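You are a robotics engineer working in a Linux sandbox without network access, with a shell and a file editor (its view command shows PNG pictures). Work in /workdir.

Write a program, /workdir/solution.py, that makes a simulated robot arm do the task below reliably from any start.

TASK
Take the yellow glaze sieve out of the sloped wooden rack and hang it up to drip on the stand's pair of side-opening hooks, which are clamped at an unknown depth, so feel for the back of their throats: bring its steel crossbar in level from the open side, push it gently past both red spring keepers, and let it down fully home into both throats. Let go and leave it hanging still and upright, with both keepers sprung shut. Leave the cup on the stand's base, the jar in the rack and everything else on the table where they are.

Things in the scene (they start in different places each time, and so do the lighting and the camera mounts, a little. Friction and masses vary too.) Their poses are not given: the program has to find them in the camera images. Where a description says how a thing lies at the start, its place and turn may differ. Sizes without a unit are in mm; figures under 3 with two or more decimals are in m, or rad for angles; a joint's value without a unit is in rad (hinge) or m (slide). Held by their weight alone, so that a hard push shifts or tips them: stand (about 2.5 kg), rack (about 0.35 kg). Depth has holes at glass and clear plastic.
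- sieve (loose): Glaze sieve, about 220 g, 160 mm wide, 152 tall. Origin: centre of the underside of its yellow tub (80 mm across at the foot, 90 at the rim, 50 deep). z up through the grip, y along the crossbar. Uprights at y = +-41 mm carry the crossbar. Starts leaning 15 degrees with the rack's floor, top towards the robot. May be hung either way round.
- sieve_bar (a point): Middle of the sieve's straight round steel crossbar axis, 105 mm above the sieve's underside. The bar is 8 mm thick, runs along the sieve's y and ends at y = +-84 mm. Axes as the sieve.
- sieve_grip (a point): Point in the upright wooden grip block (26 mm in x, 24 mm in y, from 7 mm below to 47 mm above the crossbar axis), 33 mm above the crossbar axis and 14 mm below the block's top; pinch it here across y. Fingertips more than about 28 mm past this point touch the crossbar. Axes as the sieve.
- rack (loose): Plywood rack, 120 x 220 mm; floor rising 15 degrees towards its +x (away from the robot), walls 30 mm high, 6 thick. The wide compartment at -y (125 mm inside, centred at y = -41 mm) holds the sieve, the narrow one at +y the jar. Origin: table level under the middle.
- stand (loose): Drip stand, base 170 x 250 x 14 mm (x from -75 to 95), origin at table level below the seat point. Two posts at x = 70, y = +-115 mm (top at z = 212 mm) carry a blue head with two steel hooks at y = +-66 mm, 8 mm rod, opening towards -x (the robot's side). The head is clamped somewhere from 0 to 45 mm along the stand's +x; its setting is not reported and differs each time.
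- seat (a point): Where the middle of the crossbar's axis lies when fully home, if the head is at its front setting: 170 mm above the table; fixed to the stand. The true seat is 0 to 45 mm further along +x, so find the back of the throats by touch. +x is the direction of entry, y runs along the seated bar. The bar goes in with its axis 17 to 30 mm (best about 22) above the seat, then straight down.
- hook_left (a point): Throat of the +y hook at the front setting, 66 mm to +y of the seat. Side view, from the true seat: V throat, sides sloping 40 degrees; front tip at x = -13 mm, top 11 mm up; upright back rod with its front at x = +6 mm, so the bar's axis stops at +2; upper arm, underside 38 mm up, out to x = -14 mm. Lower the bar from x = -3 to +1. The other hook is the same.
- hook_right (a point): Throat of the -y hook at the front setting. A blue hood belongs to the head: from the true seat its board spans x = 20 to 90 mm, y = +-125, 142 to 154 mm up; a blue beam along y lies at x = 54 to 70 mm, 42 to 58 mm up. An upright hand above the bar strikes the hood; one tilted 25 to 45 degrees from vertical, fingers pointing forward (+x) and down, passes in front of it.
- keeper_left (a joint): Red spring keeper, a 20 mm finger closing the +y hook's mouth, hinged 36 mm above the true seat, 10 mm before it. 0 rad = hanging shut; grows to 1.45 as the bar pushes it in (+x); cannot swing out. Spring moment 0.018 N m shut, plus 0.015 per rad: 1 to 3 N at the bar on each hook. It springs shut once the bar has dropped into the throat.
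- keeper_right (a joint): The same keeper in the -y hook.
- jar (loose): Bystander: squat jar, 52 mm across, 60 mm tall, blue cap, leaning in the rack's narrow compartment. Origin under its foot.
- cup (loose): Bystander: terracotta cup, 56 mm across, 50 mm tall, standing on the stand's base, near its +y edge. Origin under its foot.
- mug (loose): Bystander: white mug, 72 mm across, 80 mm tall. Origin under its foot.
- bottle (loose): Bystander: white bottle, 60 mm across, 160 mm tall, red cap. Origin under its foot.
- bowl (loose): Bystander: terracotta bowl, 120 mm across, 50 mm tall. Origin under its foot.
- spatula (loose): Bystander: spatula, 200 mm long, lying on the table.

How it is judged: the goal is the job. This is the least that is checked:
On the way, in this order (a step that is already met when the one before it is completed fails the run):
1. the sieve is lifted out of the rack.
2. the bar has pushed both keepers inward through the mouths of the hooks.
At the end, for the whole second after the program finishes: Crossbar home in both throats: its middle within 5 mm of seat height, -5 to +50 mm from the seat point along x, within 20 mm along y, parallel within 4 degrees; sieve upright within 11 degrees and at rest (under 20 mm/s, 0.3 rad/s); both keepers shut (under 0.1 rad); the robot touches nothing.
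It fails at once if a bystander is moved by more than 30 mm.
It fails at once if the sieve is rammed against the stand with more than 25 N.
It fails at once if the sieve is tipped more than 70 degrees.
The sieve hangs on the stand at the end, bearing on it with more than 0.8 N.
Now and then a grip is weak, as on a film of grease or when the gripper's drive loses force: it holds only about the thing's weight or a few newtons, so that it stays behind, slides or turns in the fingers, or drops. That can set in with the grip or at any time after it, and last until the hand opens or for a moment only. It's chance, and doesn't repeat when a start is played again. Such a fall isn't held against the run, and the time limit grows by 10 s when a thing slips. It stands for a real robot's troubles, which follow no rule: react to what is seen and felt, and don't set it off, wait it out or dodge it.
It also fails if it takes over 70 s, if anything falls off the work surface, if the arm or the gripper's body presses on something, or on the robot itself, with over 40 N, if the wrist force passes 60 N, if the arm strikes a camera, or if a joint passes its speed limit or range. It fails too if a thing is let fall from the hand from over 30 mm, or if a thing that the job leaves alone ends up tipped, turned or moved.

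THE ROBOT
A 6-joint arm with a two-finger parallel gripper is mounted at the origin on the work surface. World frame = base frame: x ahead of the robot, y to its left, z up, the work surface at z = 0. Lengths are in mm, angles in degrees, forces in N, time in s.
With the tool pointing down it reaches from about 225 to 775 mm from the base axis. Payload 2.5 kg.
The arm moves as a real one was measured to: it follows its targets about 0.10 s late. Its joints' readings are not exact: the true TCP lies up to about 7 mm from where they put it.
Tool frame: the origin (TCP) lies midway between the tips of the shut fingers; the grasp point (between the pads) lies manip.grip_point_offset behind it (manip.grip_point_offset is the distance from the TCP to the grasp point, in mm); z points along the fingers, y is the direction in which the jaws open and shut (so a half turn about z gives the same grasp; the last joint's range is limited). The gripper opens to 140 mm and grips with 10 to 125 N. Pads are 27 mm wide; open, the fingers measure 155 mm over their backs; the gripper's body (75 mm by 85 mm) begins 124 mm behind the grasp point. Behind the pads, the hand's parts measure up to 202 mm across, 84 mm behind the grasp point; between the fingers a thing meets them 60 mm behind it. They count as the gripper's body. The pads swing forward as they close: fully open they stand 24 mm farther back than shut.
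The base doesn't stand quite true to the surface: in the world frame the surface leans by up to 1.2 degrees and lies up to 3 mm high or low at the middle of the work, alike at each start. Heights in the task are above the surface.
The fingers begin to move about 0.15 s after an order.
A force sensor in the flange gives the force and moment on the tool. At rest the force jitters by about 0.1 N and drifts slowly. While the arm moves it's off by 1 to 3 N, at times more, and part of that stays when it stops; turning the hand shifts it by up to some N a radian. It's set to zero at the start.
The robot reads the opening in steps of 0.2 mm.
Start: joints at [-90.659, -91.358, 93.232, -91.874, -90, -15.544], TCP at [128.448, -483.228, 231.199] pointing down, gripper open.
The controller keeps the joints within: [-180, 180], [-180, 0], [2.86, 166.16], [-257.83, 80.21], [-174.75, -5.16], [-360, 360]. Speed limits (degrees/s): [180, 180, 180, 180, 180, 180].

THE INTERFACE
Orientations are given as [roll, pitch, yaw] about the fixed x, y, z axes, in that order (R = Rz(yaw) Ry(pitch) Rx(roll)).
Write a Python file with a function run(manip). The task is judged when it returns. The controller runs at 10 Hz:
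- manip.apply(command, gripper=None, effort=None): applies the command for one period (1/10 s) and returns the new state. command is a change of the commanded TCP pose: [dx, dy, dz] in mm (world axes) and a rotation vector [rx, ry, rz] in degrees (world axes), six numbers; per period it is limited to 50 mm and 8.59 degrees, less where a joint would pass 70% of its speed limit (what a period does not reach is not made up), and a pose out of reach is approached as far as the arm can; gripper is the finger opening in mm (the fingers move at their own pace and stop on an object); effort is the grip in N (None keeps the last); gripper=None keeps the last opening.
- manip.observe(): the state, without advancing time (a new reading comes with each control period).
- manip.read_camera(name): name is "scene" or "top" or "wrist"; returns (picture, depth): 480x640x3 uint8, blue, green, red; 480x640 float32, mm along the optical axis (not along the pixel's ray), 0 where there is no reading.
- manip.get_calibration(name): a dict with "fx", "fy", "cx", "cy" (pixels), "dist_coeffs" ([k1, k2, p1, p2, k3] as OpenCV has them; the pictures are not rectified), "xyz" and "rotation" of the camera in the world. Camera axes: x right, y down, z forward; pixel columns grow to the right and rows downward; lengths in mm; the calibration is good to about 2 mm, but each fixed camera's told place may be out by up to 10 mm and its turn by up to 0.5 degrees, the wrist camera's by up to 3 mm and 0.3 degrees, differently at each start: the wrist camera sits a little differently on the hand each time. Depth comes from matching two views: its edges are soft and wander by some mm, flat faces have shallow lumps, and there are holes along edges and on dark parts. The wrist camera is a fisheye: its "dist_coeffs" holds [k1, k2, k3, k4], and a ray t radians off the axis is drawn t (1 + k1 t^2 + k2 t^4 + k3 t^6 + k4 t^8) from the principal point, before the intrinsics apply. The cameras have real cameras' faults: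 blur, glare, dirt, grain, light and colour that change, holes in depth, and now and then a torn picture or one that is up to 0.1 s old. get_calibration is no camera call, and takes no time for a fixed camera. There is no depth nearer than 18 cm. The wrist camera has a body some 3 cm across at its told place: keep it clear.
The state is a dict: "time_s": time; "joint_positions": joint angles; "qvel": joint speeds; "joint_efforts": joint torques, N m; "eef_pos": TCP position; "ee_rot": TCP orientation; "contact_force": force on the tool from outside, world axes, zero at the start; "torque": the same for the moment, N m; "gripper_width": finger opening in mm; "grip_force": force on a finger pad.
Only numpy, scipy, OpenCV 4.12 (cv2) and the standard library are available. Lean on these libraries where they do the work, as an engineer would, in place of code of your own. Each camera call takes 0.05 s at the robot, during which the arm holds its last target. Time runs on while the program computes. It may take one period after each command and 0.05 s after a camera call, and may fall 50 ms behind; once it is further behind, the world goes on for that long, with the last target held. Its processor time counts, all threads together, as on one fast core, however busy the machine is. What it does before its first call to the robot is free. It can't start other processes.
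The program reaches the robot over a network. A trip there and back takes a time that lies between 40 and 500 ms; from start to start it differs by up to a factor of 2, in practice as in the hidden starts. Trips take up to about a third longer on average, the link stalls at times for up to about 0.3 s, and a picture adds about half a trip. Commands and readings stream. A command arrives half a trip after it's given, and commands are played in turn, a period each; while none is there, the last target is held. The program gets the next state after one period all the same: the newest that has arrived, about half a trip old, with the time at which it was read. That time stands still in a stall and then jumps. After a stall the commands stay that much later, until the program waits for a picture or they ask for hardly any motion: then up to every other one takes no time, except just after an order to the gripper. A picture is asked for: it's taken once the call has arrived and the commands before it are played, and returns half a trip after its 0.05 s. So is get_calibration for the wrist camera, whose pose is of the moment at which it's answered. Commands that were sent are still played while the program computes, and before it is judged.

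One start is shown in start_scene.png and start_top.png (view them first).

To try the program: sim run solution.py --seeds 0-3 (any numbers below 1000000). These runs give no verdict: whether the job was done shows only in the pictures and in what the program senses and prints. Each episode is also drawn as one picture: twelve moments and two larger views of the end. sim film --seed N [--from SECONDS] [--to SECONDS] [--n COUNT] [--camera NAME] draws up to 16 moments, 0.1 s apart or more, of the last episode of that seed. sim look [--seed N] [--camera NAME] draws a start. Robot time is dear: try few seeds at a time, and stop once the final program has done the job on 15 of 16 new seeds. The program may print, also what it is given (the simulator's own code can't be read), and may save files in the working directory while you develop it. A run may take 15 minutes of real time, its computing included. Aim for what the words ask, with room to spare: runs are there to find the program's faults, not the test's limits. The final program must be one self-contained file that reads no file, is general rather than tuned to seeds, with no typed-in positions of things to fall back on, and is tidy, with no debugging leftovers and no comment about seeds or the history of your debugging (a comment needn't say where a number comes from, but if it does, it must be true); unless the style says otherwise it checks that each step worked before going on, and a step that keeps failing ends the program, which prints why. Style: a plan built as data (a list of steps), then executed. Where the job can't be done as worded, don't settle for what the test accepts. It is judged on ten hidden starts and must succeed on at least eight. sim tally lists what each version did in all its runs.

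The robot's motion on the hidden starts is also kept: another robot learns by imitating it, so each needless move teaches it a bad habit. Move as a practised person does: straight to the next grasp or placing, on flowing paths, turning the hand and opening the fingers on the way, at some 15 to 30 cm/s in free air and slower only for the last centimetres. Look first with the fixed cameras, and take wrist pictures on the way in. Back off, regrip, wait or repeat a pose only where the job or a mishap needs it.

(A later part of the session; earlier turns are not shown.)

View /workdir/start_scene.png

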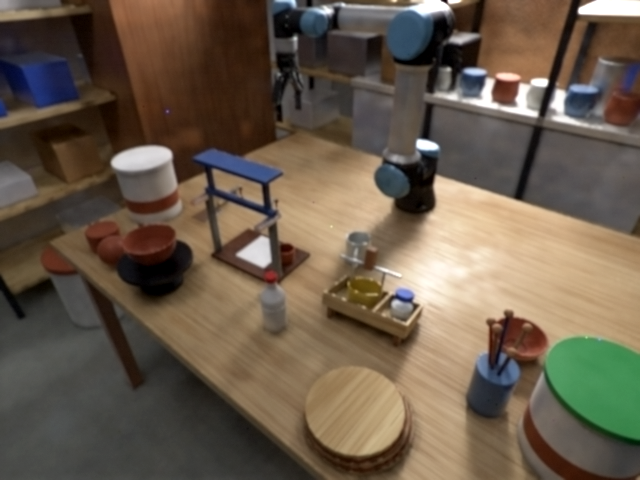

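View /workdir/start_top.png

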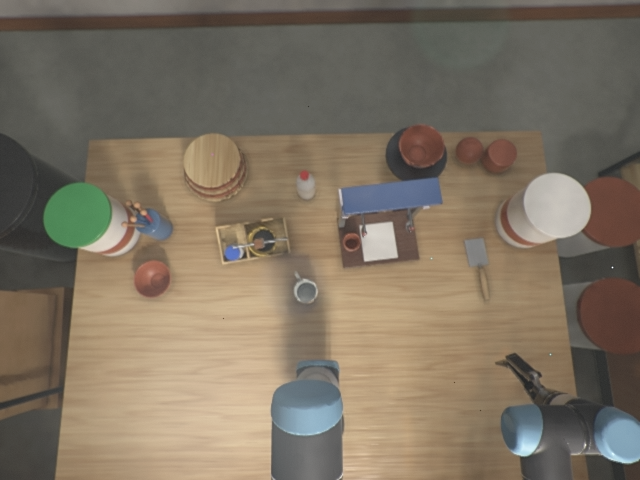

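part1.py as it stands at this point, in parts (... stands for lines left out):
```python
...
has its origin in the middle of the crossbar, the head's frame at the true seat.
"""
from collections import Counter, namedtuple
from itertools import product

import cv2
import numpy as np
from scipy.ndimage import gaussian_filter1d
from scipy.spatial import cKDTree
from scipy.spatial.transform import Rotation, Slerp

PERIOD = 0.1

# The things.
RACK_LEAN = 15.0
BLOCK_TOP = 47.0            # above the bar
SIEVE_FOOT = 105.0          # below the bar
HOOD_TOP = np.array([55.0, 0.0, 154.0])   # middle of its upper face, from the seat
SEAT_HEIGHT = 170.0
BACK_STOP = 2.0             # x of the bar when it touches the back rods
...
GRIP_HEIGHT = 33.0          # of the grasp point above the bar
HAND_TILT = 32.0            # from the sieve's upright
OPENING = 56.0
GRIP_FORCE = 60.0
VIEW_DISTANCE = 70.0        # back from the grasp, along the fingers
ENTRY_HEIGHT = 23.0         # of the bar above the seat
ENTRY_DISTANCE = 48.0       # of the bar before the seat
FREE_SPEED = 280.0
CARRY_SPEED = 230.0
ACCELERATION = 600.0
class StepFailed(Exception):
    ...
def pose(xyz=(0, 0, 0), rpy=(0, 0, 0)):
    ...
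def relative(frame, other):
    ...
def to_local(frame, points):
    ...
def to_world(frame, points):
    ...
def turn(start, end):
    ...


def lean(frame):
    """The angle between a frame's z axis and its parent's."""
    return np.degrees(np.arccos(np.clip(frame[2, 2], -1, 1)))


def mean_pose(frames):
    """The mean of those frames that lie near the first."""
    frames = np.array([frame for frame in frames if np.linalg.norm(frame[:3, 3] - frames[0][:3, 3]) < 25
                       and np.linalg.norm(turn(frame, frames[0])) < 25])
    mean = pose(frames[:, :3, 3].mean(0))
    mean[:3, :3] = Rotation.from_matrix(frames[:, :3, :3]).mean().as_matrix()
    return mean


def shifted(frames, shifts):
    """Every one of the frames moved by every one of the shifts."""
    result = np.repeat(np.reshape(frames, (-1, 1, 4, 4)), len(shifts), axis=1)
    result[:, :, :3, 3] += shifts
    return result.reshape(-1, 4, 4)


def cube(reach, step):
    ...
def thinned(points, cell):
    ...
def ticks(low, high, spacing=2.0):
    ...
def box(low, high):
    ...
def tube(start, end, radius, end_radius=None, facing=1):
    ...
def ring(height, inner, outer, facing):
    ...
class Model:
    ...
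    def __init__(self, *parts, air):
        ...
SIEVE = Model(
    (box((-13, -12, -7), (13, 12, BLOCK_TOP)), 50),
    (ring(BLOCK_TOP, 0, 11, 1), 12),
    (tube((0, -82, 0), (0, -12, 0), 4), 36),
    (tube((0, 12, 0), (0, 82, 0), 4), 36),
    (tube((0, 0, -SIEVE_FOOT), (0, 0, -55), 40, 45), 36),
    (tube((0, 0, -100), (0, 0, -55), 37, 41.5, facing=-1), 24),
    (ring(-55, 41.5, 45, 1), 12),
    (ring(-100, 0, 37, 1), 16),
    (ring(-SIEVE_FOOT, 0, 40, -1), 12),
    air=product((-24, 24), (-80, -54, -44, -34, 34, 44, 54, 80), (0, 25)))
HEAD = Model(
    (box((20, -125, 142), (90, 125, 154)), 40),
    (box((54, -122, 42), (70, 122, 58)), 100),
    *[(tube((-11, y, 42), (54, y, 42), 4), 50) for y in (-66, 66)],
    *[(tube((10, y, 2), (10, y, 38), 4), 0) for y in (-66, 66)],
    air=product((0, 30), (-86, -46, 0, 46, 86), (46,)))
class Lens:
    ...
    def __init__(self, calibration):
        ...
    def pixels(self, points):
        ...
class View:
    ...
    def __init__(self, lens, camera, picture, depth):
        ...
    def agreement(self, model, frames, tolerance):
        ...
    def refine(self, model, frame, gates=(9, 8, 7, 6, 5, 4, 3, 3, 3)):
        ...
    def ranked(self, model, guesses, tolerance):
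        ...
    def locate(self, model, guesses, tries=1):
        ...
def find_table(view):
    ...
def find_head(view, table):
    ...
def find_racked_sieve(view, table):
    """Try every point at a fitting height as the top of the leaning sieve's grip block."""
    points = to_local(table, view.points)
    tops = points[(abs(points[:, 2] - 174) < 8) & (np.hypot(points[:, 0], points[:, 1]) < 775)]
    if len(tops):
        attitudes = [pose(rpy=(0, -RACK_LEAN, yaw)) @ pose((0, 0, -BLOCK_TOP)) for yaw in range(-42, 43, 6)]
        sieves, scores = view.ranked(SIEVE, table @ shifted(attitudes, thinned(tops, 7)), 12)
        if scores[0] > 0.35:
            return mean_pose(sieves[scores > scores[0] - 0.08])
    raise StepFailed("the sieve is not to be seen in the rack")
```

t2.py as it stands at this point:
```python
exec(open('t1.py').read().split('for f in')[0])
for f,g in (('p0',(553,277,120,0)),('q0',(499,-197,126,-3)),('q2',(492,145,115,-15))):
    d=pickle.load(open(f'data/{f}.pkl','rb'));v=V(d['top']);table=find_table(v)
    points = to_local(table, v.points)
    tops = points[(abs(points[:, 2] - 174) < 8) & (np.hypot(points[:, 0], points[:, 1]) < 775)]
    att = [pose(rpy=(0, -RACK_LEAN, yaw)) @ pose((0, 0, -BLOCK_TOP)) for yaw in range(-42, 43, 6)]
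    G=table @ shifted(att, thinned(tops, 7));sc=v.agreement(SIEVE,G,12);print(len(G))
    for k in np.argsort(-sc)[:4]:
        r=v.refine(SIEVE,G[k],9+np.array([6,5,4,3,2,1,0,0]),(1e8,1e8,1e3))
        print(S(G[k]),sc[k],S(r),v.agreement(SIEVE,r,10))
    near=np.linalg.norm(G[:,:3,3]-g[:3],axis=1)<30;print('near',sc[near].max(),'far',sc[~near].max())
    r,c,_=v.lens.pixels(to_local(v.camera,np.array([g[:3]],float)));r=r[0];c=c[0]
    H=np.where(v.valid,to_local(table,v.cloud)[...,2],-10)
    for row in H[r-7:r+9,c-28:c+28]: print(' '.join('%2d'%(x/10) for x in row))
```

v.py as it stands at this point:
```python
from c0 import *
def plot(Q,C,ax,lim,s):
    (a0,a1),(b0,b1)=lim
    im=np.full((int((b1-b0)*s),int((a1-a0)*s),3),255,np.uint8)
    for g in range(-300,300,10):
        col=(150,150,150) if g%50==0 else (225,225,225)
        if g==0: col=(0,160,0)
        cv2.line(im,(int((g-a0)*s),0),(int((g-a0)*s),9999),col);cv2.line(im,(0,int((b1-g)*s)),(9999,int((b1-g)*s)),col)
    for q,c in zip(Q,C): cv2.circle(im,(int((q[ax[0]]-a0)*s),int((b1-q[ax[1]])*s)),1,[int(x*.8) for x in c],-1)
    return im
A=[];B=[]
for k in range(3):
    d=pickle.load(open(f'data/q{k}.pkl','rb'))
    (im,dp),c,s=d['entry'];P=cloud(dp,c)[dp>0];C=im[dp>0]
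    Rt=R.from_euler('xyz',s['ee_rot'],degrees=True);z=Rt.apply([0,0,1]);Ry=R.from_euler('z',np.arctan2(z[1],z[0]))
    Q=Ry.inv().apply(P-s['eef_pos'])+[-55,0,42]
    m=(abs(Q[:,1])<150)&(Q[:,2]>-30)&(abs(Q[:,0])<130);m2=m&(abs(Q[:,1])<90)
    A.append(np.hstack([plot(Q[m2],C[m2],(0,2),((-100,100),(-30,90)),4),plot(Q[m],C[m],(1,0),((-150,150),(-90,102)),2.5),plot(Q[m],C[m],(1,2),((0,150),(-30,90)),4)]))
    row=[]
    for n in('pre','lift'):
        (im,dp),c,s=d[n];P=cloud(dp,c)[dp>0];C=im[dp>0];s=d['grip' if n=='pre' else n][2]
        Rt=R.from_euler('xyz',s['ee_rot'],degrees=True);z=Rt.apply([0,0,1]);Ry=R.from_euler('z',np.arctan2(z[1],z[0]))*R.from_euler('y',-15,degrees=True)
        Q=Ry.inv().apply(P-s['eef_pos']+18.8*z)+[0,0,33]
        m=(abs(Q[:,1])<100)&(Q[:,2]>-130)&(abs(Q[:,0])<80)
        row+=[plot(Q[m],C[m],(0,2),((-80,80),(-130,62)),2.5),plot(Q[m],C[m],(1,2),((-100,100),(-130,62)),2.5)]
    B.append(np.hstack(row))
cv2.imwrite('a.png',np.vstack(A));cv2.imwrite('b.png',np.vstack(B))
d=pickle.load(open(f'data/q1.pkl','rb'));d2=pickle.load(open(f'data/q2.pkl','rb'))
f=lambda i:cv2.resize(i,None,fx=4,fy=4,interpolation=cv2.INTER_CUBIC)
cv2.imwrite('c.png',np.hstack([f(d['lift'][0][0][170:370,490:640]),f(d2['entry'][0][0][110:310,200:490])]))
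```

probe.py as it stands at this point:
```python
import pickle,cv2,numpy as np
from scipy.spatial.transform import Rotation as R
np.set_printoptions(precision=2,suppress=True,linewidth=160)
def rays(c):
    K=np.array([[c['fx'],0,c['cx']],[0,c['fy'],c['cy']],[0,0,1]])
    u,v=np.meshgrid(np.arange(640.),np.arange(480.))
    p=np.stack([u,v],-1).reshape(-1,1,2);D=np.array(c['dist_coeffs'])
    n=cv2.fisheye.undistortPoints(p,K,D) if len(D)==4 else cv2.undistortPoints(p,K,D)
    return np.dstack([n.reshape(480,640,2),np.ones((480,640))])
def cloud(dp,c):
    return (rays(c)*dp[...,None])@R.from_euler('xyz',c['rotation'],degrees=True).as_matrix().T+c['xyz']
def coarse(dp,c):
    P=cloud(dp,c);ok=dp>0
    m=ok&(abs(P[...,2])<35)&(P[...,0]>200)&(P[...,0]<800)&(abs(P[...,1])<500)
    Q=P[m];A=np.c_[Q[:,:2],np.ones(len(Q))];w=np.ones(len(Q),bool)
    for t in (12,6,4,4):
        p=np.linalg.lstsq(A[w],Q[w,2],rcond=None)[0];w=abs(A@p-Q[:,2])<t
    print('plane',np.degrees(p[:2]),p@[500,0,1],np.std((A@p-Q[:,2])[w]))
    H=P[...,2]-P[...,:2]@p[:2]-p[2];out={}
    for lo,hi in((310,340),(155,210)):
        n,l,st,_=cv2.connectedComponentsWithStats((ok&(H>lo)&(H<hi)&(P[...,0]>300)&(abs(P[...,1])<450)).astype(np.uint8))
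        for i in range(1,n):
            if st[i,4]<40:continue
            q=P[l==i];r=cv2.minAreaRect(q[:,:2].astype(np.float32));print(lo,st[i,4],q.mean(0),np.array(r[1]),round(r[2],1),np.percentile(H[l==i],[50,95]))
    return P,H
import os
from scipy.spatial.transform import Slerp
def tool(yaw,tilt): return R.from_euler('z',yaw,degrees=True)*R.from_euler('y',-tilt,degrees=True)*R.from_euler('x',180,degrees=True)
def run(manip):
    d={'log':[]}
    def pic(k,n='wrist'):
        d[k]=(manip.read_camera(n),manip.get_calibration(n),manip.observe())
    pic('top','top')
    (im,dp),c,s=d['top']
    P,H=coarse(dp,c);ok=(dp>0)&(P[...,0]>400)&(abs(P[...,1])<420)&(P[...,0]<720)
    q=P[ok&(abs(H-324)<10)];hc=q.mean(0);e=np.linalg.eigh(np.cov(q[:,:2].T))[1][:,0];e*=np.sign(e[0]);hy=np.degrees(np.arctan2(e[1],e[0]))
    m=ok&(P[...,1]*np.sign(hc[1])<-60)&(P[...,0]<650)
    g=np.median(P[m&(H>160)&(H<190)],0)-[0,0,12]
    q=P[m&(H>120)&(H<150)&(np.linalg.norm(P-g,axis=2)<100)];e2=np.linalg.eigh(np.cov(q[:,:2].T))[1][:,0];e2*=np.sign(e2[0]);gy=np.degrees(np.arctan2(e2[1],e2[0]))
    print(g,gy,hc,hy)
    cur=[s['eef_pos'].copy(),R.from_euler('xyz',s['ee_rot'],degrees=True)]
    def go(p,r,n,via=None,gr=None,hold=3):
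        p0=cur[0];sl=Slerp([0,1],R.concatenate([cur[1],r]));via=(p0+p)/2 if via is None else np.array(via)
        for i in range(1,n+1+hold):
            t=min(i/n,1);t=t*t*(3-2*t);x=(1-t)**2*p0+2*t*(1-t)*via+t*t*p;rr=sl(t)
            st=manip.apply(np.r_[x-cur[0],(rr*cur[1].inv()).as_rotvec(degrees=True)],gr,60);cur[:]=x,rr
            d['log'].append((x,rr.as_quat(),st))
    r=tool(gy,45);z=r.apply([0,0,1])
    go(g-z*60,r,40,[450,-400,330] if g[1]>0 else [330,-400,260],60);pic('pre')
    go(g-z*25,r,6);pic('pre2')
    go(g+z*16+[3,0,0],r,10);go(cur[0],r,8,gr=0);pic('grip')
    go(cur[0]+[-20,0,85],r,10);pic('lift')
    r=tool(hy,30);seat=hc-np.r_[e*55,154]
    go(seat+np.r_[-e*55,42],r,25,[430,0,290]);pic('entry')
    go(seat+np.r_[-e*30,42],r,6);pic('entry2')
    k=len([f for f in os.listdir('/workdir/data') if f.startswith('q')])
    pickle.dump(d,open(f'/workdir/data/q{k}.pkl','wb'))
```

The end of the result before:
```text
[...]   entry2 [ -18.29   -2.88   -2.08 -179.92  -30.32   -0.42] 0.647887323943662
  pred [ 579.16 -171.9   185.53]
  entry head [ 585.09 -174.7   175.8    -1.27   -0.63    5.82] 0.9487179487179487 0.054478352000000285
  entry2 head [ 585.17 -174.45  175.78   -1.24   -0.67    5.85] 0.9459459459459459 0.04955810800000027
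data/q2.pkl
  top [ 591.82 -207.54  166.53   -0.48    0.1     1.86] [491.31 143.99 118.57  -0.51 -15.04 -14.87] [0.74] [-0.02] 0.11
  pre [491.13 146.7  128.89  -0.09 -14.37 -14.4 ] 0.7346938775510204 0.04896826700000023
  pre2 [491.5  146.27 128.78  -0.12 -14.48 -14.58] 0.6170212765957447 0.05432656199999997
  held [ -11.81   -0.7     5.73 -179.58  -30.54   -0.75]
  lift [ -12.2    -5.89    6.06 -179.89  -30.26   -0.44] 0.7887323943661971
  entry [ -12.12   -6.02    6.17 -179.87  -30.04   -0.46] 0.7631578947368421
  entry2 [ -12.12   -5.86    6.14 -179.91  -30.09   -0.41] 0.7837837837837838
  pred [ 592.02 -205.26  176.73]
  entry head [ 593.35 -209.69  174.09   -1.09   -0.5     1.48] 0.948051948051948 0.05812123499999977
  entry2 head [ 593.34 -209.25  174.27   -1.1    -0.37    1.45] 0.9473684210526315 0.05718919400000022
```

```bash
cd /workdir; python3 - <<'E'
s=open('part1.py').read()
a=s.index('def mean_pose');b=s.index('def shifted')
s=s[:a]+s[b:]
s=s.replace('''        sieves, scores = view.ranked(SIEVE, table @ shifted(attitudes, thinned(tops, 7)), 12)
        if scores[0] > 0.35:
            return mean_pose(sieves[scores > scores[0] - 0.08])
''','''        rough = view.ranked(SIEVE, table @ shifted(attitudes, thinned(tops, 7)), 12)[0][0]
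        nearby = shifted([rough @ pose(rpy=(0, 0, yaw)) for yaw in (-6, -3, 0, 3, 6)], cube(8, 4))
        sieves, scores = view.ranked(SIEVE, nearby, 9)
        if scores[0] > 0.35:
            return sieves[0]
''')
s=s.replace("< 8) & (np.hypot(points[:, 0], points[:, 1]) < 775)]","< 8) & (points[:, 0] > 200)\n                  & (np.hypot(points[:, 0], points[:, 1]) < 775)]")
open('part1.py','w').write(s)
E
OMP_NUM_THREADS=1 OPENBLAS_NUM_THREADS=1 python3 t1.py | grep -v -e entry2 -e lift -e pre2
cat > t2.py <<'E'
exec(open('t1.py').read().split('for f in')[0])
exec('def plot'+open('v.py').read().split('def plot')[1].split('A=[]')[0])
A=[]
for k in range(3):
    d=pickle.load(open(f'data/q{k}.pkl','rb'));row=[]
    for n in('pre','lift'):
        v=V(d[n]);Q=to_local(pose(d[n][2]['eef_pos'],d[n][2]['ee_rot']),v.points);C=v.picture[v.valid];m=np.linalg.norm(Q,axis=1)<75
        row+=[plot(Q[m],C[m],(1,0),((-50,50),(-30,30)),5),plot(Q[m],C[m],(1,2),((-50,50),(-45,15)),5)]
    A.append(np.hstack(row))
cv2.imwrite('a.png',np.vstack(A))
E
python3 t2.py
```

View /workdir/a.png

```text
data/p0.pkl
  scene [ 615.38 -267.    164.89   -0.67    0.07    9.65] [562.7  261.27 117.42  -0.69 -15.11  -5.82] [0.76] [0.42] 0.47
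  top [ 594.58 -262.93  161.75   -0.44    0.29   10.5 ] [554.17 280.33 110.63   0.29 -14.8   -2.97] [0.8] [0.09] 0.13
data/p1.pkl
  scene [ 590.22 -199.58  168.75   -1.08   -0.08    2.63] [500.13 206.8  116.62  -1.92 -15.04   3.39] [0.7] [0.42] 0.42
  top [ 577.88 -217.33  177.37   -1.17    0.08    1.23] [501.83 200.54 123.03  -1.22 -14.94   0.32] [0.73] [0.04] 0.11
data/p2.pkl
  scene [592.86 279.71 169.24  -0.59   0.25 -11.05] [ 538.18 -227.38  133.04   -1.4   -14.7    -8.74] [0.52] [0.41] 0.41
  top [596.49 266.63 165.2   -0.76  -0.05 -11.26] [ 549.27 -234.3   129.32   -0.77  -14.82    6.2 ] [0.72] [0.1] 0.11
data/p3.pkl
  scene [538.35 197.4  158.16  -0.45  -0.04  -9.27] [ 565.06 -251.8   115.52   -2.07  -14.88    0.33] [0.65] [0.4] 0.4
  top [538.86 176.72 172.35  -0.73  -0.32  -9.36] [ 572.12 -261.22  133.43   -0.77  -15.27   -5.8 ] [0.62] [-0.1] 0.1
data/q0.pkl
  top [504.24 196.09 166.16  -0.94   0.1  -11.04] [ 499.11 -202.16  127.18   -0.14  -14.75   -2.86] [0.73] [0.02] 0.12
  pre [ 508.1  -204.59  131.13   -1.4   -14.45   -1.65] 0.7966101694915254 0.046953406000000086
  held [  -9.76    7.42   18.64 -179.88  -30.14   -2.05]
  entry [ -9.63  -1.45  18.24 178.68 -29.9    0.01] 0.7804878048780488
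  pred [513.33 193.35 170.55]
  entry head [517.08 195.8  167.37  -0.47  -0.72 -11.35] 0.9473684210526315 0.054155981000000075
data/q1.pkl
  top [ 592.03 -167.36  169.69   -0.93   -0.04    5.69] [618.   149.63 116.65  -0.96 -15.03   6.25] [0.75] [0.04] 0.11
  pre [608.32 142.68 132.22  -0.5  -14.77   8.02] 0.6666666666666666 0.049926018000000294
  held [ -15.92    6.94   -1.34 -179.69  -29.18   -1.87]
  entry [ -18.26   -2.44   -2.05 -179.84  -30.2    -0.49] 0.5633802816901409
  pred [ 583.14 -175.91  185.52]
  entry head [ 585.09 -174.7   175.8    -1.27   -0.63    5.82] 0.9487179487179487 0.05377541100000016
data/q2.pkl
  top [ 591.82 -207.54  166.53   -0.48    0.1     1.86] [489.82 142.12 117.67  -0.51 -15.02 -11.87] [0.74] [-0.02] 0.12
  pre [491.3  146.75 128.96   0.01 -14.67 -14.59] 0.7959183673469388 0.05116469900000009
  held [ -11.83   -0.76    5.73 -179.58  -30.6    -0.73]
  entry [ -12.11   -6.02    6.18 -179.87  -30.04   -0.46] 0.7692307692307693
  pred [ 593.5  -203.33  177.62]
  entry head [ 593.35 -209.69  174.09   -1.09   -0.5     1.48] 0.948051948051948 0.05088461899999963
```

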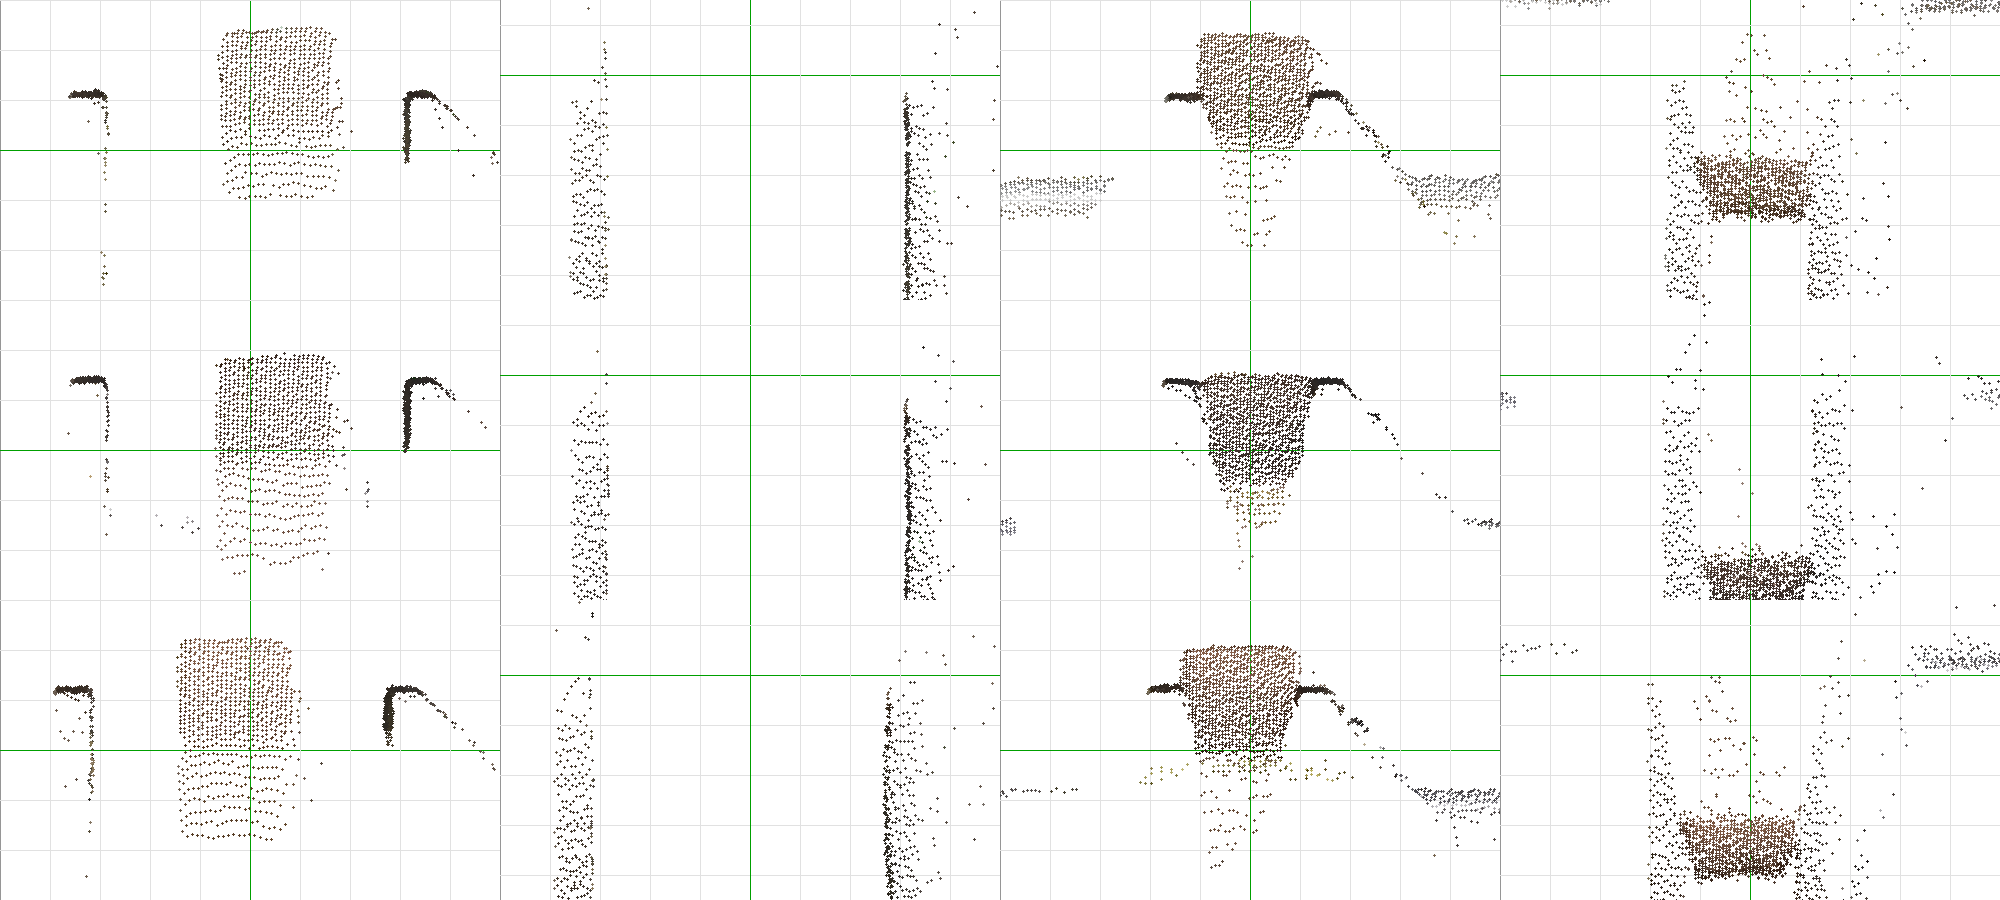

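```bash
cd /workdir; cp part1.py solution.py; cat >> solution.py <<'E'


def fit_sieve(view, guesses, tries=1):
    """The sieve's pose from a wrist picture."""
    sieve, score = view.locate(SIEVE, guesses, tries)
    if score < 0.4:
        raise StepFailed("the sieve is not where it was expected")
    # Little of the surface faces along the bar, so centre on the outline of the block's top.
    points = to_local(sieve, view.points)
    top = points[np.all(abs(points - (0, 0, BLOCK_TOP)) < (12, 24, 1.5), axis=1), 1]
    if len(top) > 100:
        edges = np.percentile(top, (3, 97))
        if np.ptp(edges) > 18:
            sieve = sieve @ pose((0, edges.mean(), 0))
    return sieve


def keepers_shut(view, head):
    """Whether each hook's mouth has its keeper's finger hanging in it."""
    points = to_local(head, view.points)
    return all(np.all(abs(points - (-11, y, 24)) < (4.5, 6, 6), axis=1).sum() >= 3 for y in (-66, 66))


# ---------------------------------------------------------------- moving

def trajectory(waypoints, speeds, rounding):
    """One pose per period along the waypoints, with rounded corners, from rest to rest.
    Each leg has its own speed; a degree of turn counts as 3 mm of way."""
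    waypoints = np.array(waypoints)
    legs = [max(np.linalg.norm(b[:3, 3] - a[:3, 3]), 3 * np.linalg.norm(turn(a, b)), 0.01)
            for a, b in zip(waypoints, waypoints[1:])]
    knots = np.r_[0, np.cumsum(legs)]
    way, step = np.linspace(0, knots[-1], 400, retstep=True)
    turns = Slerp(knots, Rotation.from_matrix(waypoints[:, :3, :3] @ waypoints[0, :3, :3].T))(way).as_rotvec()
    path = np.c_[interp1d(knots, waypoints[:, :3, 3], axis=0)(way), turns]
    padded = np.pad(path, ((399, 399), (0, 0)), "reflect", reflect_type="odd")
    path = gaussian_filter1d(padded, min(rounding / step, 90), axis=0)[399:-399]

    bend = np.linalg.norm(np.gradient(np.gradient(path[:, :3], axis=0), axis=0), axis=1) / step ** 2
    limit = np.asarray(speeds, float)[np.searchsorted(knots[1:-1], way)] ** 2
    limit = np.minimum(limit, ACCELERATION / (bend + 1e-9))
    limit[[0, -1]] = 0
    speed = np.sqrt((limit + 2 * ACCELERATION * abs(way[:, None] - way)).min(1))
    times = np.r_[0, np.cumsum(2 * step / (speed[1:] + speed[:-1]))]
    samples = interp1d(times, path, axis=0)(np.linspace(0, times[-1], int(np.ceil(times[-1] / PERIOD)) + 1)[1:])
    poses = shifted(np.eye(4), samples[:, :3])
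    poses[:, :3, :3] = Rotation.from_rotvec(samples[:, 3:]).as_matrix() @ waypoints[0, :3, :3]
    return poses


class Robot:
    """The arm, hand and cameras."""

    def __init__(self, manip):
        self.manip = manip
        self.state = manip.observe()
        self.target = self.tcp
        self.fresh = True
        self.forces = deque([self.state["contact_force"]], maxlen=3)
        self.lenses = {}
        wrist = manip.get_calibration("wrist")
        self.lenses["wrist"] = Lens(wrist)
        self.wrist_mount = relative(self.tcp, pose(wrist["xyz"], wrist["rotation"]))

    @property
    def tcp(self):
        return pose(self.state["eef_pos"], self.state["ee_rot"])

    @property
    def holding(self):
        return 17 < self.state["gripper_width"] < 28

    def command(self, target, opening=None):
        before = self.state["time_s"]
        change = np.r_[target[:3, 3] - self.target[:3, 3], turn(self.target, target)]
        self.state = self.manip.apply(change, opening, None if opening is None else GRIP_FORCE)
        self.target = target
        self.fresh = self.state["time_s"] > before + PERIOD / 2
        if self.fresh:
            self.forces.append(self.state["contact_force"])

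    def move(self, waypoints, speeds, rounding=15.0, opening=None, watch=None):
        """Follow a path; `watch` is called after each period and may end the step."""
        for target in trajectory([self.target, *waypoints], speeds, rounding):
            self.command(target, opening)
            opening = None
            if watch:
                watch()

    def settle(self):
        """Wait until the arm has caught up with its target."""
        for _ in range(12):
            self.command(self.target)
            if self.fresh and np.linalg.norm(self.tcp[:3, 3] - self.target[:3, 3]) < 1.5:
                return
        self.target = self.tcp
        raise StepFailed("the arm did not reach its target")

    def work_fingers(self, opening):
        """Open or close the hand and wait until the fingers have stopped."""
        start = width = self.state["gripper_width"]
        self.command(self.target, opening)
        for _ in range(15):
            self.command(self.target)
            before, width = width, self.state["gripper_width"]
            if abs(width - opening) < 5 or (self.fresh and abs(width - start) > 2 and abs(width - before) < 0.5):
                return

    def look(self, name):
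        picture, depth = self.manip.read_camera(name)
        self.state = self.manip.observe()
        if name == "wrist":
            return View(self.lenses[name], self.tcp @ self.wrist_mount, picture, depth)
        calibration = self.manip.get_calibration(name)
        if name not in self.lenses:
            self.lenses[name] = Lens(calibration)
        return View(self.lenses[name], pose(calibration["xyz"], calibration["rotation"]), picture, depth)

    def see(self, measure, cameras=("wrist",) * 3):
        """Apply a measurement to a picture, and to further ones if that fails."""
        for name in cameras[:-1]:
            with suppress(StepFailed):
                return measure(self.look(name))
        return measure(self.look(cameras[-1]))


# ---------------------------------------------------------------- the steps

class Job:
    """What is known about the scene, and the steps that act on it."""

    def __init__(self, manip):
        self.robot = Robot(manip)
        self.grasp = (pose((0, 0, GRIP_HEIGHT), (180, -HAND_TILT, 0))
                      @ pose((0, 0, manip.grip_point_offset)))     # TCP in the sieve's frame
        self.held = np.linalg.inv(self.grasp)                      # sieve in the TCP's frame
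        self.table = self.head = self.sieve = None

    def hand_for(self, x, z):
        """The TCP pose that holds the sieve upright with its bar at x, z from the seat."""
        return self.head @ pose((x, 0, z)) @ np.linalg.inv(self.held)

    def bar(self):
        """Where the held bar is, from the seat."""
        return relative(self.head, self.robot.tcp @ self.held)[:3, 3]

    def check_grip(self):
        if not self.robot.holding:
            raise StepFailed("the sieve is not between the fingers")

    def survey(self):
        def measure(view):
            table = find_table(view)
            return table, find_head(view, table), find_racked_sieve(view, table)
        self.table, self.head, self.sieve = self.robot.see(measure, ("top", "top", "scene"))

    def approach(self):
        robot = self.robot
        goal = self.sieve @ self.grasp @ pose((0, 0, -VIEW_DISTANCE))
        waypoints = [*self.round_the_stand(robot.target, goal, 110, 230), goal]
        robot.move(waypoints, [FREE_SPEED] * len(waypoints), rounding=60, opening=OPENING)
        robot.settle()
        rough = self.sieve
        self.sieve = robot.see(lambda view: fit_sieve(view, shifted(rough, cube(24, 6))))
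        self.head[:3, 3] += 0.7 * (self.sieve[:3, 3] - rough[:3, 3])

    def round_the_stand(self, start, end, ahead, beside):
        """Waypoints that keep a way clear of the robot's base, and so far ahead of the seat
        wherever it is less than so far beside it."""
        waypoints = []
        for share in np.linspace(0, 1, 7)[1:-1]:
            waypoint = pose(start[:3, 3] + share * (end[:3, 3] - start[:3, 3]))
            waypoint[:3, :3] = Rotation.from_rotvec(share * turn(start, end), degrees=True).as_matrix() @ start[:3, :3]
            waypoint[:2, 3] *= max(1, 430 / np.hypot(*waypoint[:2, 3]))
            x, y, _ = to_local(self.head, waypoint[:3, 3])
            if abs(y) < beside:
                waypoint[:3, 3] -= max(0, x + ahead) * self.head[:3, 0]
            waypoints.append(waypoint)
        return waypoints

    def pinch(self):
        robot = self.robot
        goal = self.sieve @ self.grasp
        robot.move([goal @ pose((0, 0, -40)), goal @ pose((0, 0, -15)), goal], [150, 150, 70], rounding=6)
        robot.work_fingers(0)
        self.held = relative(robot.tcp, self.sieve)
        self.check_grip()

    def carry(self):
        robot = self.robot
        lifted = self.sieve @ pose((3, 0, 100)) @ np.linalg.inv(self.held)
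        goal = self.hand_for(-ENTRY_DISTANCE, ENTRY_HEIGHT)
        waypoints = [lifted, *self.round_the_stand(lifted, self.hand_for(-75, ENTRY_HEIGHT + 15), 75, 250), goal]
        robot.move(waypoints, [CARRY_SPEED] * len(waypoints), rounding=22, watch=self.check_grip)
        robot.settle()

    def line_up(self):
        def measure(view):
            head, score = view.locate(HEAD, shifted(self.head, cube(18, 6)))
            if score < 0.6:
                raise StepFailed("the hooks are not where they were expected")
            return head, relative(robot.tcp, fit_sieve(view, shifted(robot.tcp @ self.held, cube(5, 5))))
        robot = self.robot
        self.head, self.held = robot.see(measure)

    def push_in(self):
        robot = self.robot
        robot.move([self.hand_for(x, ENTRY_HEIGHT) for x in (-32, -21, -2)], [100, 100, 25], rounding=3,
                   watch=self.check_grip)
        robot.settle()
        base = np.mean(robot.forces, axis=0)
        for _ in range(25):
            robot.command(pose(0.35 * robot.fresh * self.head[:3, 0]) @ robot.target)
            if (base - robot.forces[-1]) @ self.head[:3, 0] > 2.5:
                return
        raise StepFailed("no back")

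    def lower(self):
        robot = self.robot
        robot.move([self.hand_for(-1, z) for z in (ENTRY_HEIGHT - 1, 3)], [30, 40], rounding=1)
        robot.settle()
        base = np.mean(robot.forces, axis=0)
        for _ in range(25):
            robot.command(pose(-0.4 * robot.fresh * self.head[:3, 2]) @ robot.target)
            if (robot.forces[-1] - base) @ self.head[:3, 2] > 3.5:
                return
        raise StepFailed("no seat")

    def let_go(self):
        robot = self.robot
        robot.work_fingers(OPENING)
        robot.move([robot.target @ pose((0, 0, -VIEW_DISTANCE))], [180])
        robot.settle()

    def inspect(self):
        def measure(view):
            self.sieve = fit_sieve(view, shifted(self.head, cube(10, 5)))
            if not keepers_shut(view, self.head):
                raise StepFailed("a keeper is not shut")
        self.robot.see(measure)


PLAN = [Job.survey, Job.approach, Job.pinch, Job.carry, Job.line_up, Job.push_in, Job.lower, Job.let_go, Job.inspect]


def run(manip):
    job = Job(manip)
    for step in PLAN:
        try:
            getattr(job, step.__name__)()
        except StepFailed as e:
            print(step.__name__, e)
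            return
E
sed -i 's/^from collections import .*/from collections import Counter, deque, namedtuple\nfrom contextlib import suppress/; s/^from scipy.ndimage/from scipy.interpolate import interp1d\nfrom scipy.ndimage/' solution.py
cat > wrap.py <<'E'

# ---- development logging
import pickle as _p, os as _os
np.set_printoptions(precision=1,suppress=True,linewidth=200)
def _S(T): return np.r_[T[:3,3],Rotation.from_matrix(T[:3,:3]).as_euler('xyz',degrees=True)]
_L={'log':[],'views':[],'step':''}
_c=Robot.command
def _cmd(self,t,o=None):
    _c(self,t,o); j=_L.get('job')
    _L['log'].append((_L['step'],t,self.state,None if j.head is None else j.head.copy(),j.held))
Robot.command=_cmd
_l=Robot.look
def _look(self,n):
    v=_l(self,n);_L['views'].append((_L['step'],n,v.camera,v.picture,v.depth,self.state,_L['job'].head));return v
Robot.look=_look
def _w(name,f):
    def g(self,*a):
        _L['step']=name;_L['job']=self
        try: return f(self,*a)
        finally:
            s=self.robot.state;x=''
            if self.head is not None:
                if name in('survey','approach','search'): x=f'sieve {_S(self.sieve)} head {_S(self.head)}'
                elif name in('line_up','reassess'): x=f'head {_S(self.head)} held {_S(self.grasp@self.held)}'
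                elif name=='inspect': x=f'REL {_S(relative(self.head,self.sieve))}'
                elif name in('push_in','feel_back','lower','set_down'): x=f'bar {self.bar()}'
            if x: print(f"{s['time_s']:.1f} {name} w{s['gripper_width']:.1f} g{s['grip_force']:.0f} {x}")
    g.__name__=name
    return g
for _n in 'survey approach pinch carry line_up push_in feel_back lower let_go inspect reassess set_down search'.split():
    if hasattr(Job,_n): setattr(Job,_n,_w(_n,getattr(Job,_n)))
_run=run
def run(manip):
    try: _run(manip)
    finally:
        k=len([f for f in _os.listdir('/workdir/data') if f.startswith('r')]);_L.pop('job',0)
        _p.dump(_L,open(f'/workdir/data/r{k}.pkl','wb'));print('log',k)
E
cat > lg.py <<'E'
from solution import *
import pickle,sys
np.set_printoptions(precision=2,suppress=True,linewidth=200,floatmode='fixed',sign=' ')
L=pickle.load(open(f'data/r{sys.argv[1]}.pkl','rb'))
for st,t,s,h,held in L['log']:
    if st in sys.argv[2:]:
        print(f"{s['time_s']:.2f} {st:8}",relative(h,t@held)[[0,2],3],relative(h,pose(s['eef_pos'],s['ee_rot'])@held)[:3,3],'F',s['contact_force']@h[:3,:3],'T',s['torque']@h[:3,:3],f"{s['gripper_width']:.1f} {s['grip_force']:.1f}")
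E
cat solution.py wrap.py > dev.py; sim run dev.py --seeds 0-2; python3 lg.py 0 push_in lower let_go
```

```text
seed 0: ran (16.2 s, 0.34 s of it while the program computed)
  peaks (forces smoothed over 0.04 s; joint_speed as a share of its limit): {'wrist_N': 7.42, 'joint_speed': 0.27}
  printed:
    0.1 survey w140.0 g0 sieve [ 549.6 -234.7  127.7   -0.8  -14.8    6.2] head [596.4 266.  165.2  -0.8  -0.1 -11. ]
    2.7 approach w56.0 g0 sieve [ 540.6 -234.6  133.9   -1.1  -14.4    4. ] head [590.2 266.  169.6  -0.8  -0.1 -11. ]
    7.7 line_up w21.9 g59 head [590.2 267.3 168.8  -0.   -0.7 -11.3] held [ 0.6 -0.9  0.3  0.1 -0.2  0.1]
    11.3 push_in w21.9 g59 bar [ 3.5  0.  21.7]
    13.2 lower w21.9 g59 bar [-0.8 -0.1 -0.2]
    14.8 inspect w56.0 g0 REL [ 0.   1.5 -0.2  0.2  0.2 -0.1]
    log 1
seed 1: ran (17.7 s, 0.29 s of it while the program computed)
  peaks (forces smoothed over 0.04 s; joint_speed as a share of its limit): {'wrist_N': 7.26, 'joint_speed': 0.33}
  printed:
    0.2 survey w140.0 g0 sieve [554.1 283.1 111.3   0.3 -14.8  -3. ] head [ 594.5 -262.6  161.8   -0.4    0.3   10.1]
    4.3 approach w56.0 g0 sieve [559.6 269.  128.4  -0.1 -15.   -4. ] head [ 598.4 -272.4  173.8   -0.4    0.3   10.1]
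    9.7 line_up w21.9 g59 head [ 603.7 -276.9  175.7   -1.3   -0.3    9.9] held [ 0.3  1.4  0.2 -0.6  0.1  0.1]
    13.0 push_in w21.9 g59 bar [ 2.9  0.  21.9]
    14.8 lower w21.9 g59 bar [-0.7 -0.   0.4]
    16.3 inspect w56.0 g0 REL [-0.4  0.7  0.   0.1 -0.1  0. ]
    log 2
seed 2: ran (13.47 s, 0.21 s of it while the program computed)
  peaks (forces smoothed over 0.04 s; joint_speed as a share of its limit): {'wrist_N': 7.71, 'joint_speed': 0.39}
  printed:
    0.3 survey w140.0 g0 sieve [ 575.3 -260.7  126.5    0.   -15.3   -8.9] head [539.  177.9 172.3  -0.7  -0.3  -9.9]
    3.0 approach w56.0 g0 sieve [ 566.1 -261.4  133.7   -1.1  -14.7   -5.5] head [532.6 177.4 177.2  -0.7  -0.3  -9.9]
    8.0 line_up w22.1 g59 head [533.3 176.  167.8  -0.3  -1.  -10. ] held [ 0.6 -0.8  0.1 -0.  -0.3  0.1]
    12.1 push_in w22.1 g59 bar [ 4.8  0.1 21.7]
    push_in no back
    log 0
seed 0 drawn, picture: /workdir/pics/film_10_0.png
seed 1 drawn, picture: /workdir/pics/film_10_1.png
seed 2 drawn, picture: /workdir/pics/film_10_2.png
3 run
8.19 push_in  [-45.47  31.87] [-47.81   0.39  32.94] F [-1.29  1.52 -1.76] T [ 0.03  1.47 -0.04] 22.1 58.9
8.29 push_in  [-39.03  27.63] [-46.50   0.43  32.07] F [-2.24  1.98 -1.55] T [ 0.04  1.52 -0.04] 22.1 58.9
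8.38 push_in  [-31.21  23.50] [-42.48   0.40  29.62] F [-1.33  1.99 -1.05] T [ 0.03  1.48 -0.04] 22.1 58.9
8.48 push_in  [-23.45  23.00] [-35.71   0.14  25.55] F [-0.74  1.31 -1.70] T [ 0.03  1.47 -0.04] 22.1 58.9
8.58 push_in  [-20.06  23.00] [-28.18  -0.04  23.10] F [-0.82  1.62 -3.21] T [ 0.05  1.35 -0.04] 22.1 58.9
8.68 push_in  [-17.73  23.00] [-22.79  -0.08  22.60] F [-0.99  2.01 -1.96] T [ 0.03  1.40 -0.04] 22.1 58.9
8.78 push_in  [-15.41  23.00] [-19.58  -0.08  22.59] F [-0.88  1.38 -2.48] T [ 0.04  1.44 -0.03] 22.1 58.9
8.88 push_in  [-13.09  23.00] [-17.15  -0.07  22.60] F [-1.09  2.08 -1.98] T [ 0.03  1.44 -0.04] 22.1 58.9
8.99 push_in  [-10.77  23.00] [-14.85  -0.01  22.40] F [-4.71  1.77 -1.13] T [-0.03  2.38 -0.08] 22.1 59.1
9.08 push_in  [-8.44 23.00] [-12.80  -0.01  22.33] F [-5.10  2.04 -1.90] T [-0.01  2.54 -0.07] 22.1 59.1
9.19 push_in  [-6.12 23.00] [-10.39   0.01  22.21] F [-5.44  1.23 -2.82] T [ 0.02  2.80 -0.05] 22.1 59.1
9.29 push_in  [-3.80 23.00] [-8.14  0.02 22.10] F [-5.40  1.36 -3.38] T [ 0.02  2.95 -0.04] 22.1 59.1
9.39 push_in  [-2.00 23.00] [-5.88  0.01 21.98] F [-5.54  1.53 -3.71] T [ 0.01  3.00 -0.06] 22.1 59.0
9.48 push_in  [-2.00 23.00] [-4.00 -0.01 21.91] F [-5.68  1.58 -3.94] T [ 0.01  2.99 -0.07] 22.1 59.0
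9.58 push_in  [-2.00 23.00] [-2.97 -0.03 21.86] F [-5.29  1.27 -4.06] T [ 0.01  2.93 -0.06] 22.1 58.9
9.62 push_in  [-1.65 23.00] [-2.87 -0.05 21.84] F [-5.48  1.39 -4.00] T [ 0.01  2.94 -0.07] 22.1 58.9
9.78 push_in  [-1.65 23.00] [-2.63 -0.05 21.85] F [-5.56  1.44 -3.80] T [-0.01  2.95 -0.08] 22.1 58.9
9.88 push_in  [-1.30 23.00] [-2.45 -0.02 21.91] F [-5.41  1.66 -4.20] T [ 0.00  2.95 -0.07] 22.1 58.9
9.99 push_in  [-0.95 23.00] [-2.27 -0.03 21.88] F [-5.34  1.48 -4.15] T [ 0.01  2.95 -0.07] 22.1 58.9
10.09 push_in  [-0.60 23.00] [-1.96 -0.02 21.86] F [-4.97  1.53 -4.44] T [ 0.02  2.93 -0.05] 22.1 58.9
10.18 push_in  [-0.25 23.00] [-1.65 -0.01 21.84] F [-5.13  1.17 -4.65] T [ 0.02  2.92 -0.05] 22.1 58.9
10.29 push_in  [  0.10  23.00] [-1.23 -0.04 21.89] F [-4.82  1.37 -5.04] T [ 0.02  2.92 -0.05] 22.1 58.9
10.38 push_in  [  0.45  23.00] [-0.93 -0.03 21.84] F [-4.90  1.77 -4.66] T [ 0.02  2.91 -0.06] 22.1 58.9
10.48 push_in  [  0.80  23.00] [-0.58 -0.04 21.85] F [-4.85  1.32 -5.17] T [ 0.03  2.88 -0.06] 22.1 58.9
10.58 push_in  [  1.15  23.00] [-0.22 -0.03 21.88] F [-4.47  1.04 -4.95] T [ 0.02  2.87 -0.05] 22.1 58.9
10.69 push_in  [  1.50  23.00] [ 0.16 -0.05 21.86] F [-4.07  1.88 -4.52] T [ 0.02  2.86 -0.06] 22.1 58.9
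10.79 push_in  [  1.85  23.00] [ 0.52 -0.05 21.88] F [-4.34  1.55 -4.76] T [ 0.02  2.85 -0.06] 22.1 58.9
10.89 push_in  [  2.20  23.00] [ 0.86 -0.04 21.87] F [-4.17  1.20 -4.75] T [ 0.02  2.84 -0.05] 22.1 58.9
10.98 push_in  [  2.55  23.00] [ 1.19 -0.05 21.88] F [-3.98  1.19 -4.92] T [ 0.02  2.83 -0.04] 22.1 58.9
11.08 push_in  [  2.90  23.00] [ 1.55 -0.06 21.87] F [-3.86  1.15 -4.69] T [ 0.02  2.82 -0.04] 22.1 58.9
11.19 push_in  [  3.25  23.00] [ 1.92 -0.05 21.87] F [-4.02  1.30 -4.53] T [ 0.02  2.80 -0.05] 22.1 58.9
11.29 push_in  [  3.60  23.00] [ 2.23 -0.05 21.82] F [-5.34  1.52 -3.81] T [-0.02  3.12 -0.01] 22.1 58.9
11.38 push_in  [  3.95  23.00] [ 2.43 -0.01 21.78] F [-7.01  0.92 -3.70] T [-0.05  3.53 -0.03] 22.1 59.0
11.48 push_in  [  4.30  23.00] [  2.73   0.02  21.73] F [-7.66  0.93 -3.46] T [-0.04  3.70 -0.03] 22.1 59.0
11.58 push_in  [  4.65  23.00] [  3.05   0.03  21.68] F [-7.66  1.19 -4.21] T [-0.02  3.72 -0.01] 22.1 59.1
11.69 push_in  [  5.00  23.00] [  3.44   0.07  21.74] F [-7.72  1.00 -3.66] T [ 0.00  3.71  0.01] 22.1 59.1
11.78 push_in  [  5.35  23.00] [  3.72   0.05  21.74] F [-7.37  1.48 -3.35] T [ 0.00  3.72  0.01] 22.1 59.1
11.88 push_in  [  5.70  23.00] [  4.09   0.06  21.73] F [-7.29  1.52 -3.14] T [ 0.01  3.71  0.01] 22.1 59.1
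11.98 push_in  [  6.05  23.00] [  4.48   0.07  21.75] F [-7.46  1.61 -3.02] T [ 0.02  3.71  0.01] 22.1 59.1
12.08 push_in  [  6.40  23.00] [  4.81   0.08  21.75] F [-7.09  1.40 -3.47] T [ 0.03  3.70  0.02] 22.1 59.1
```

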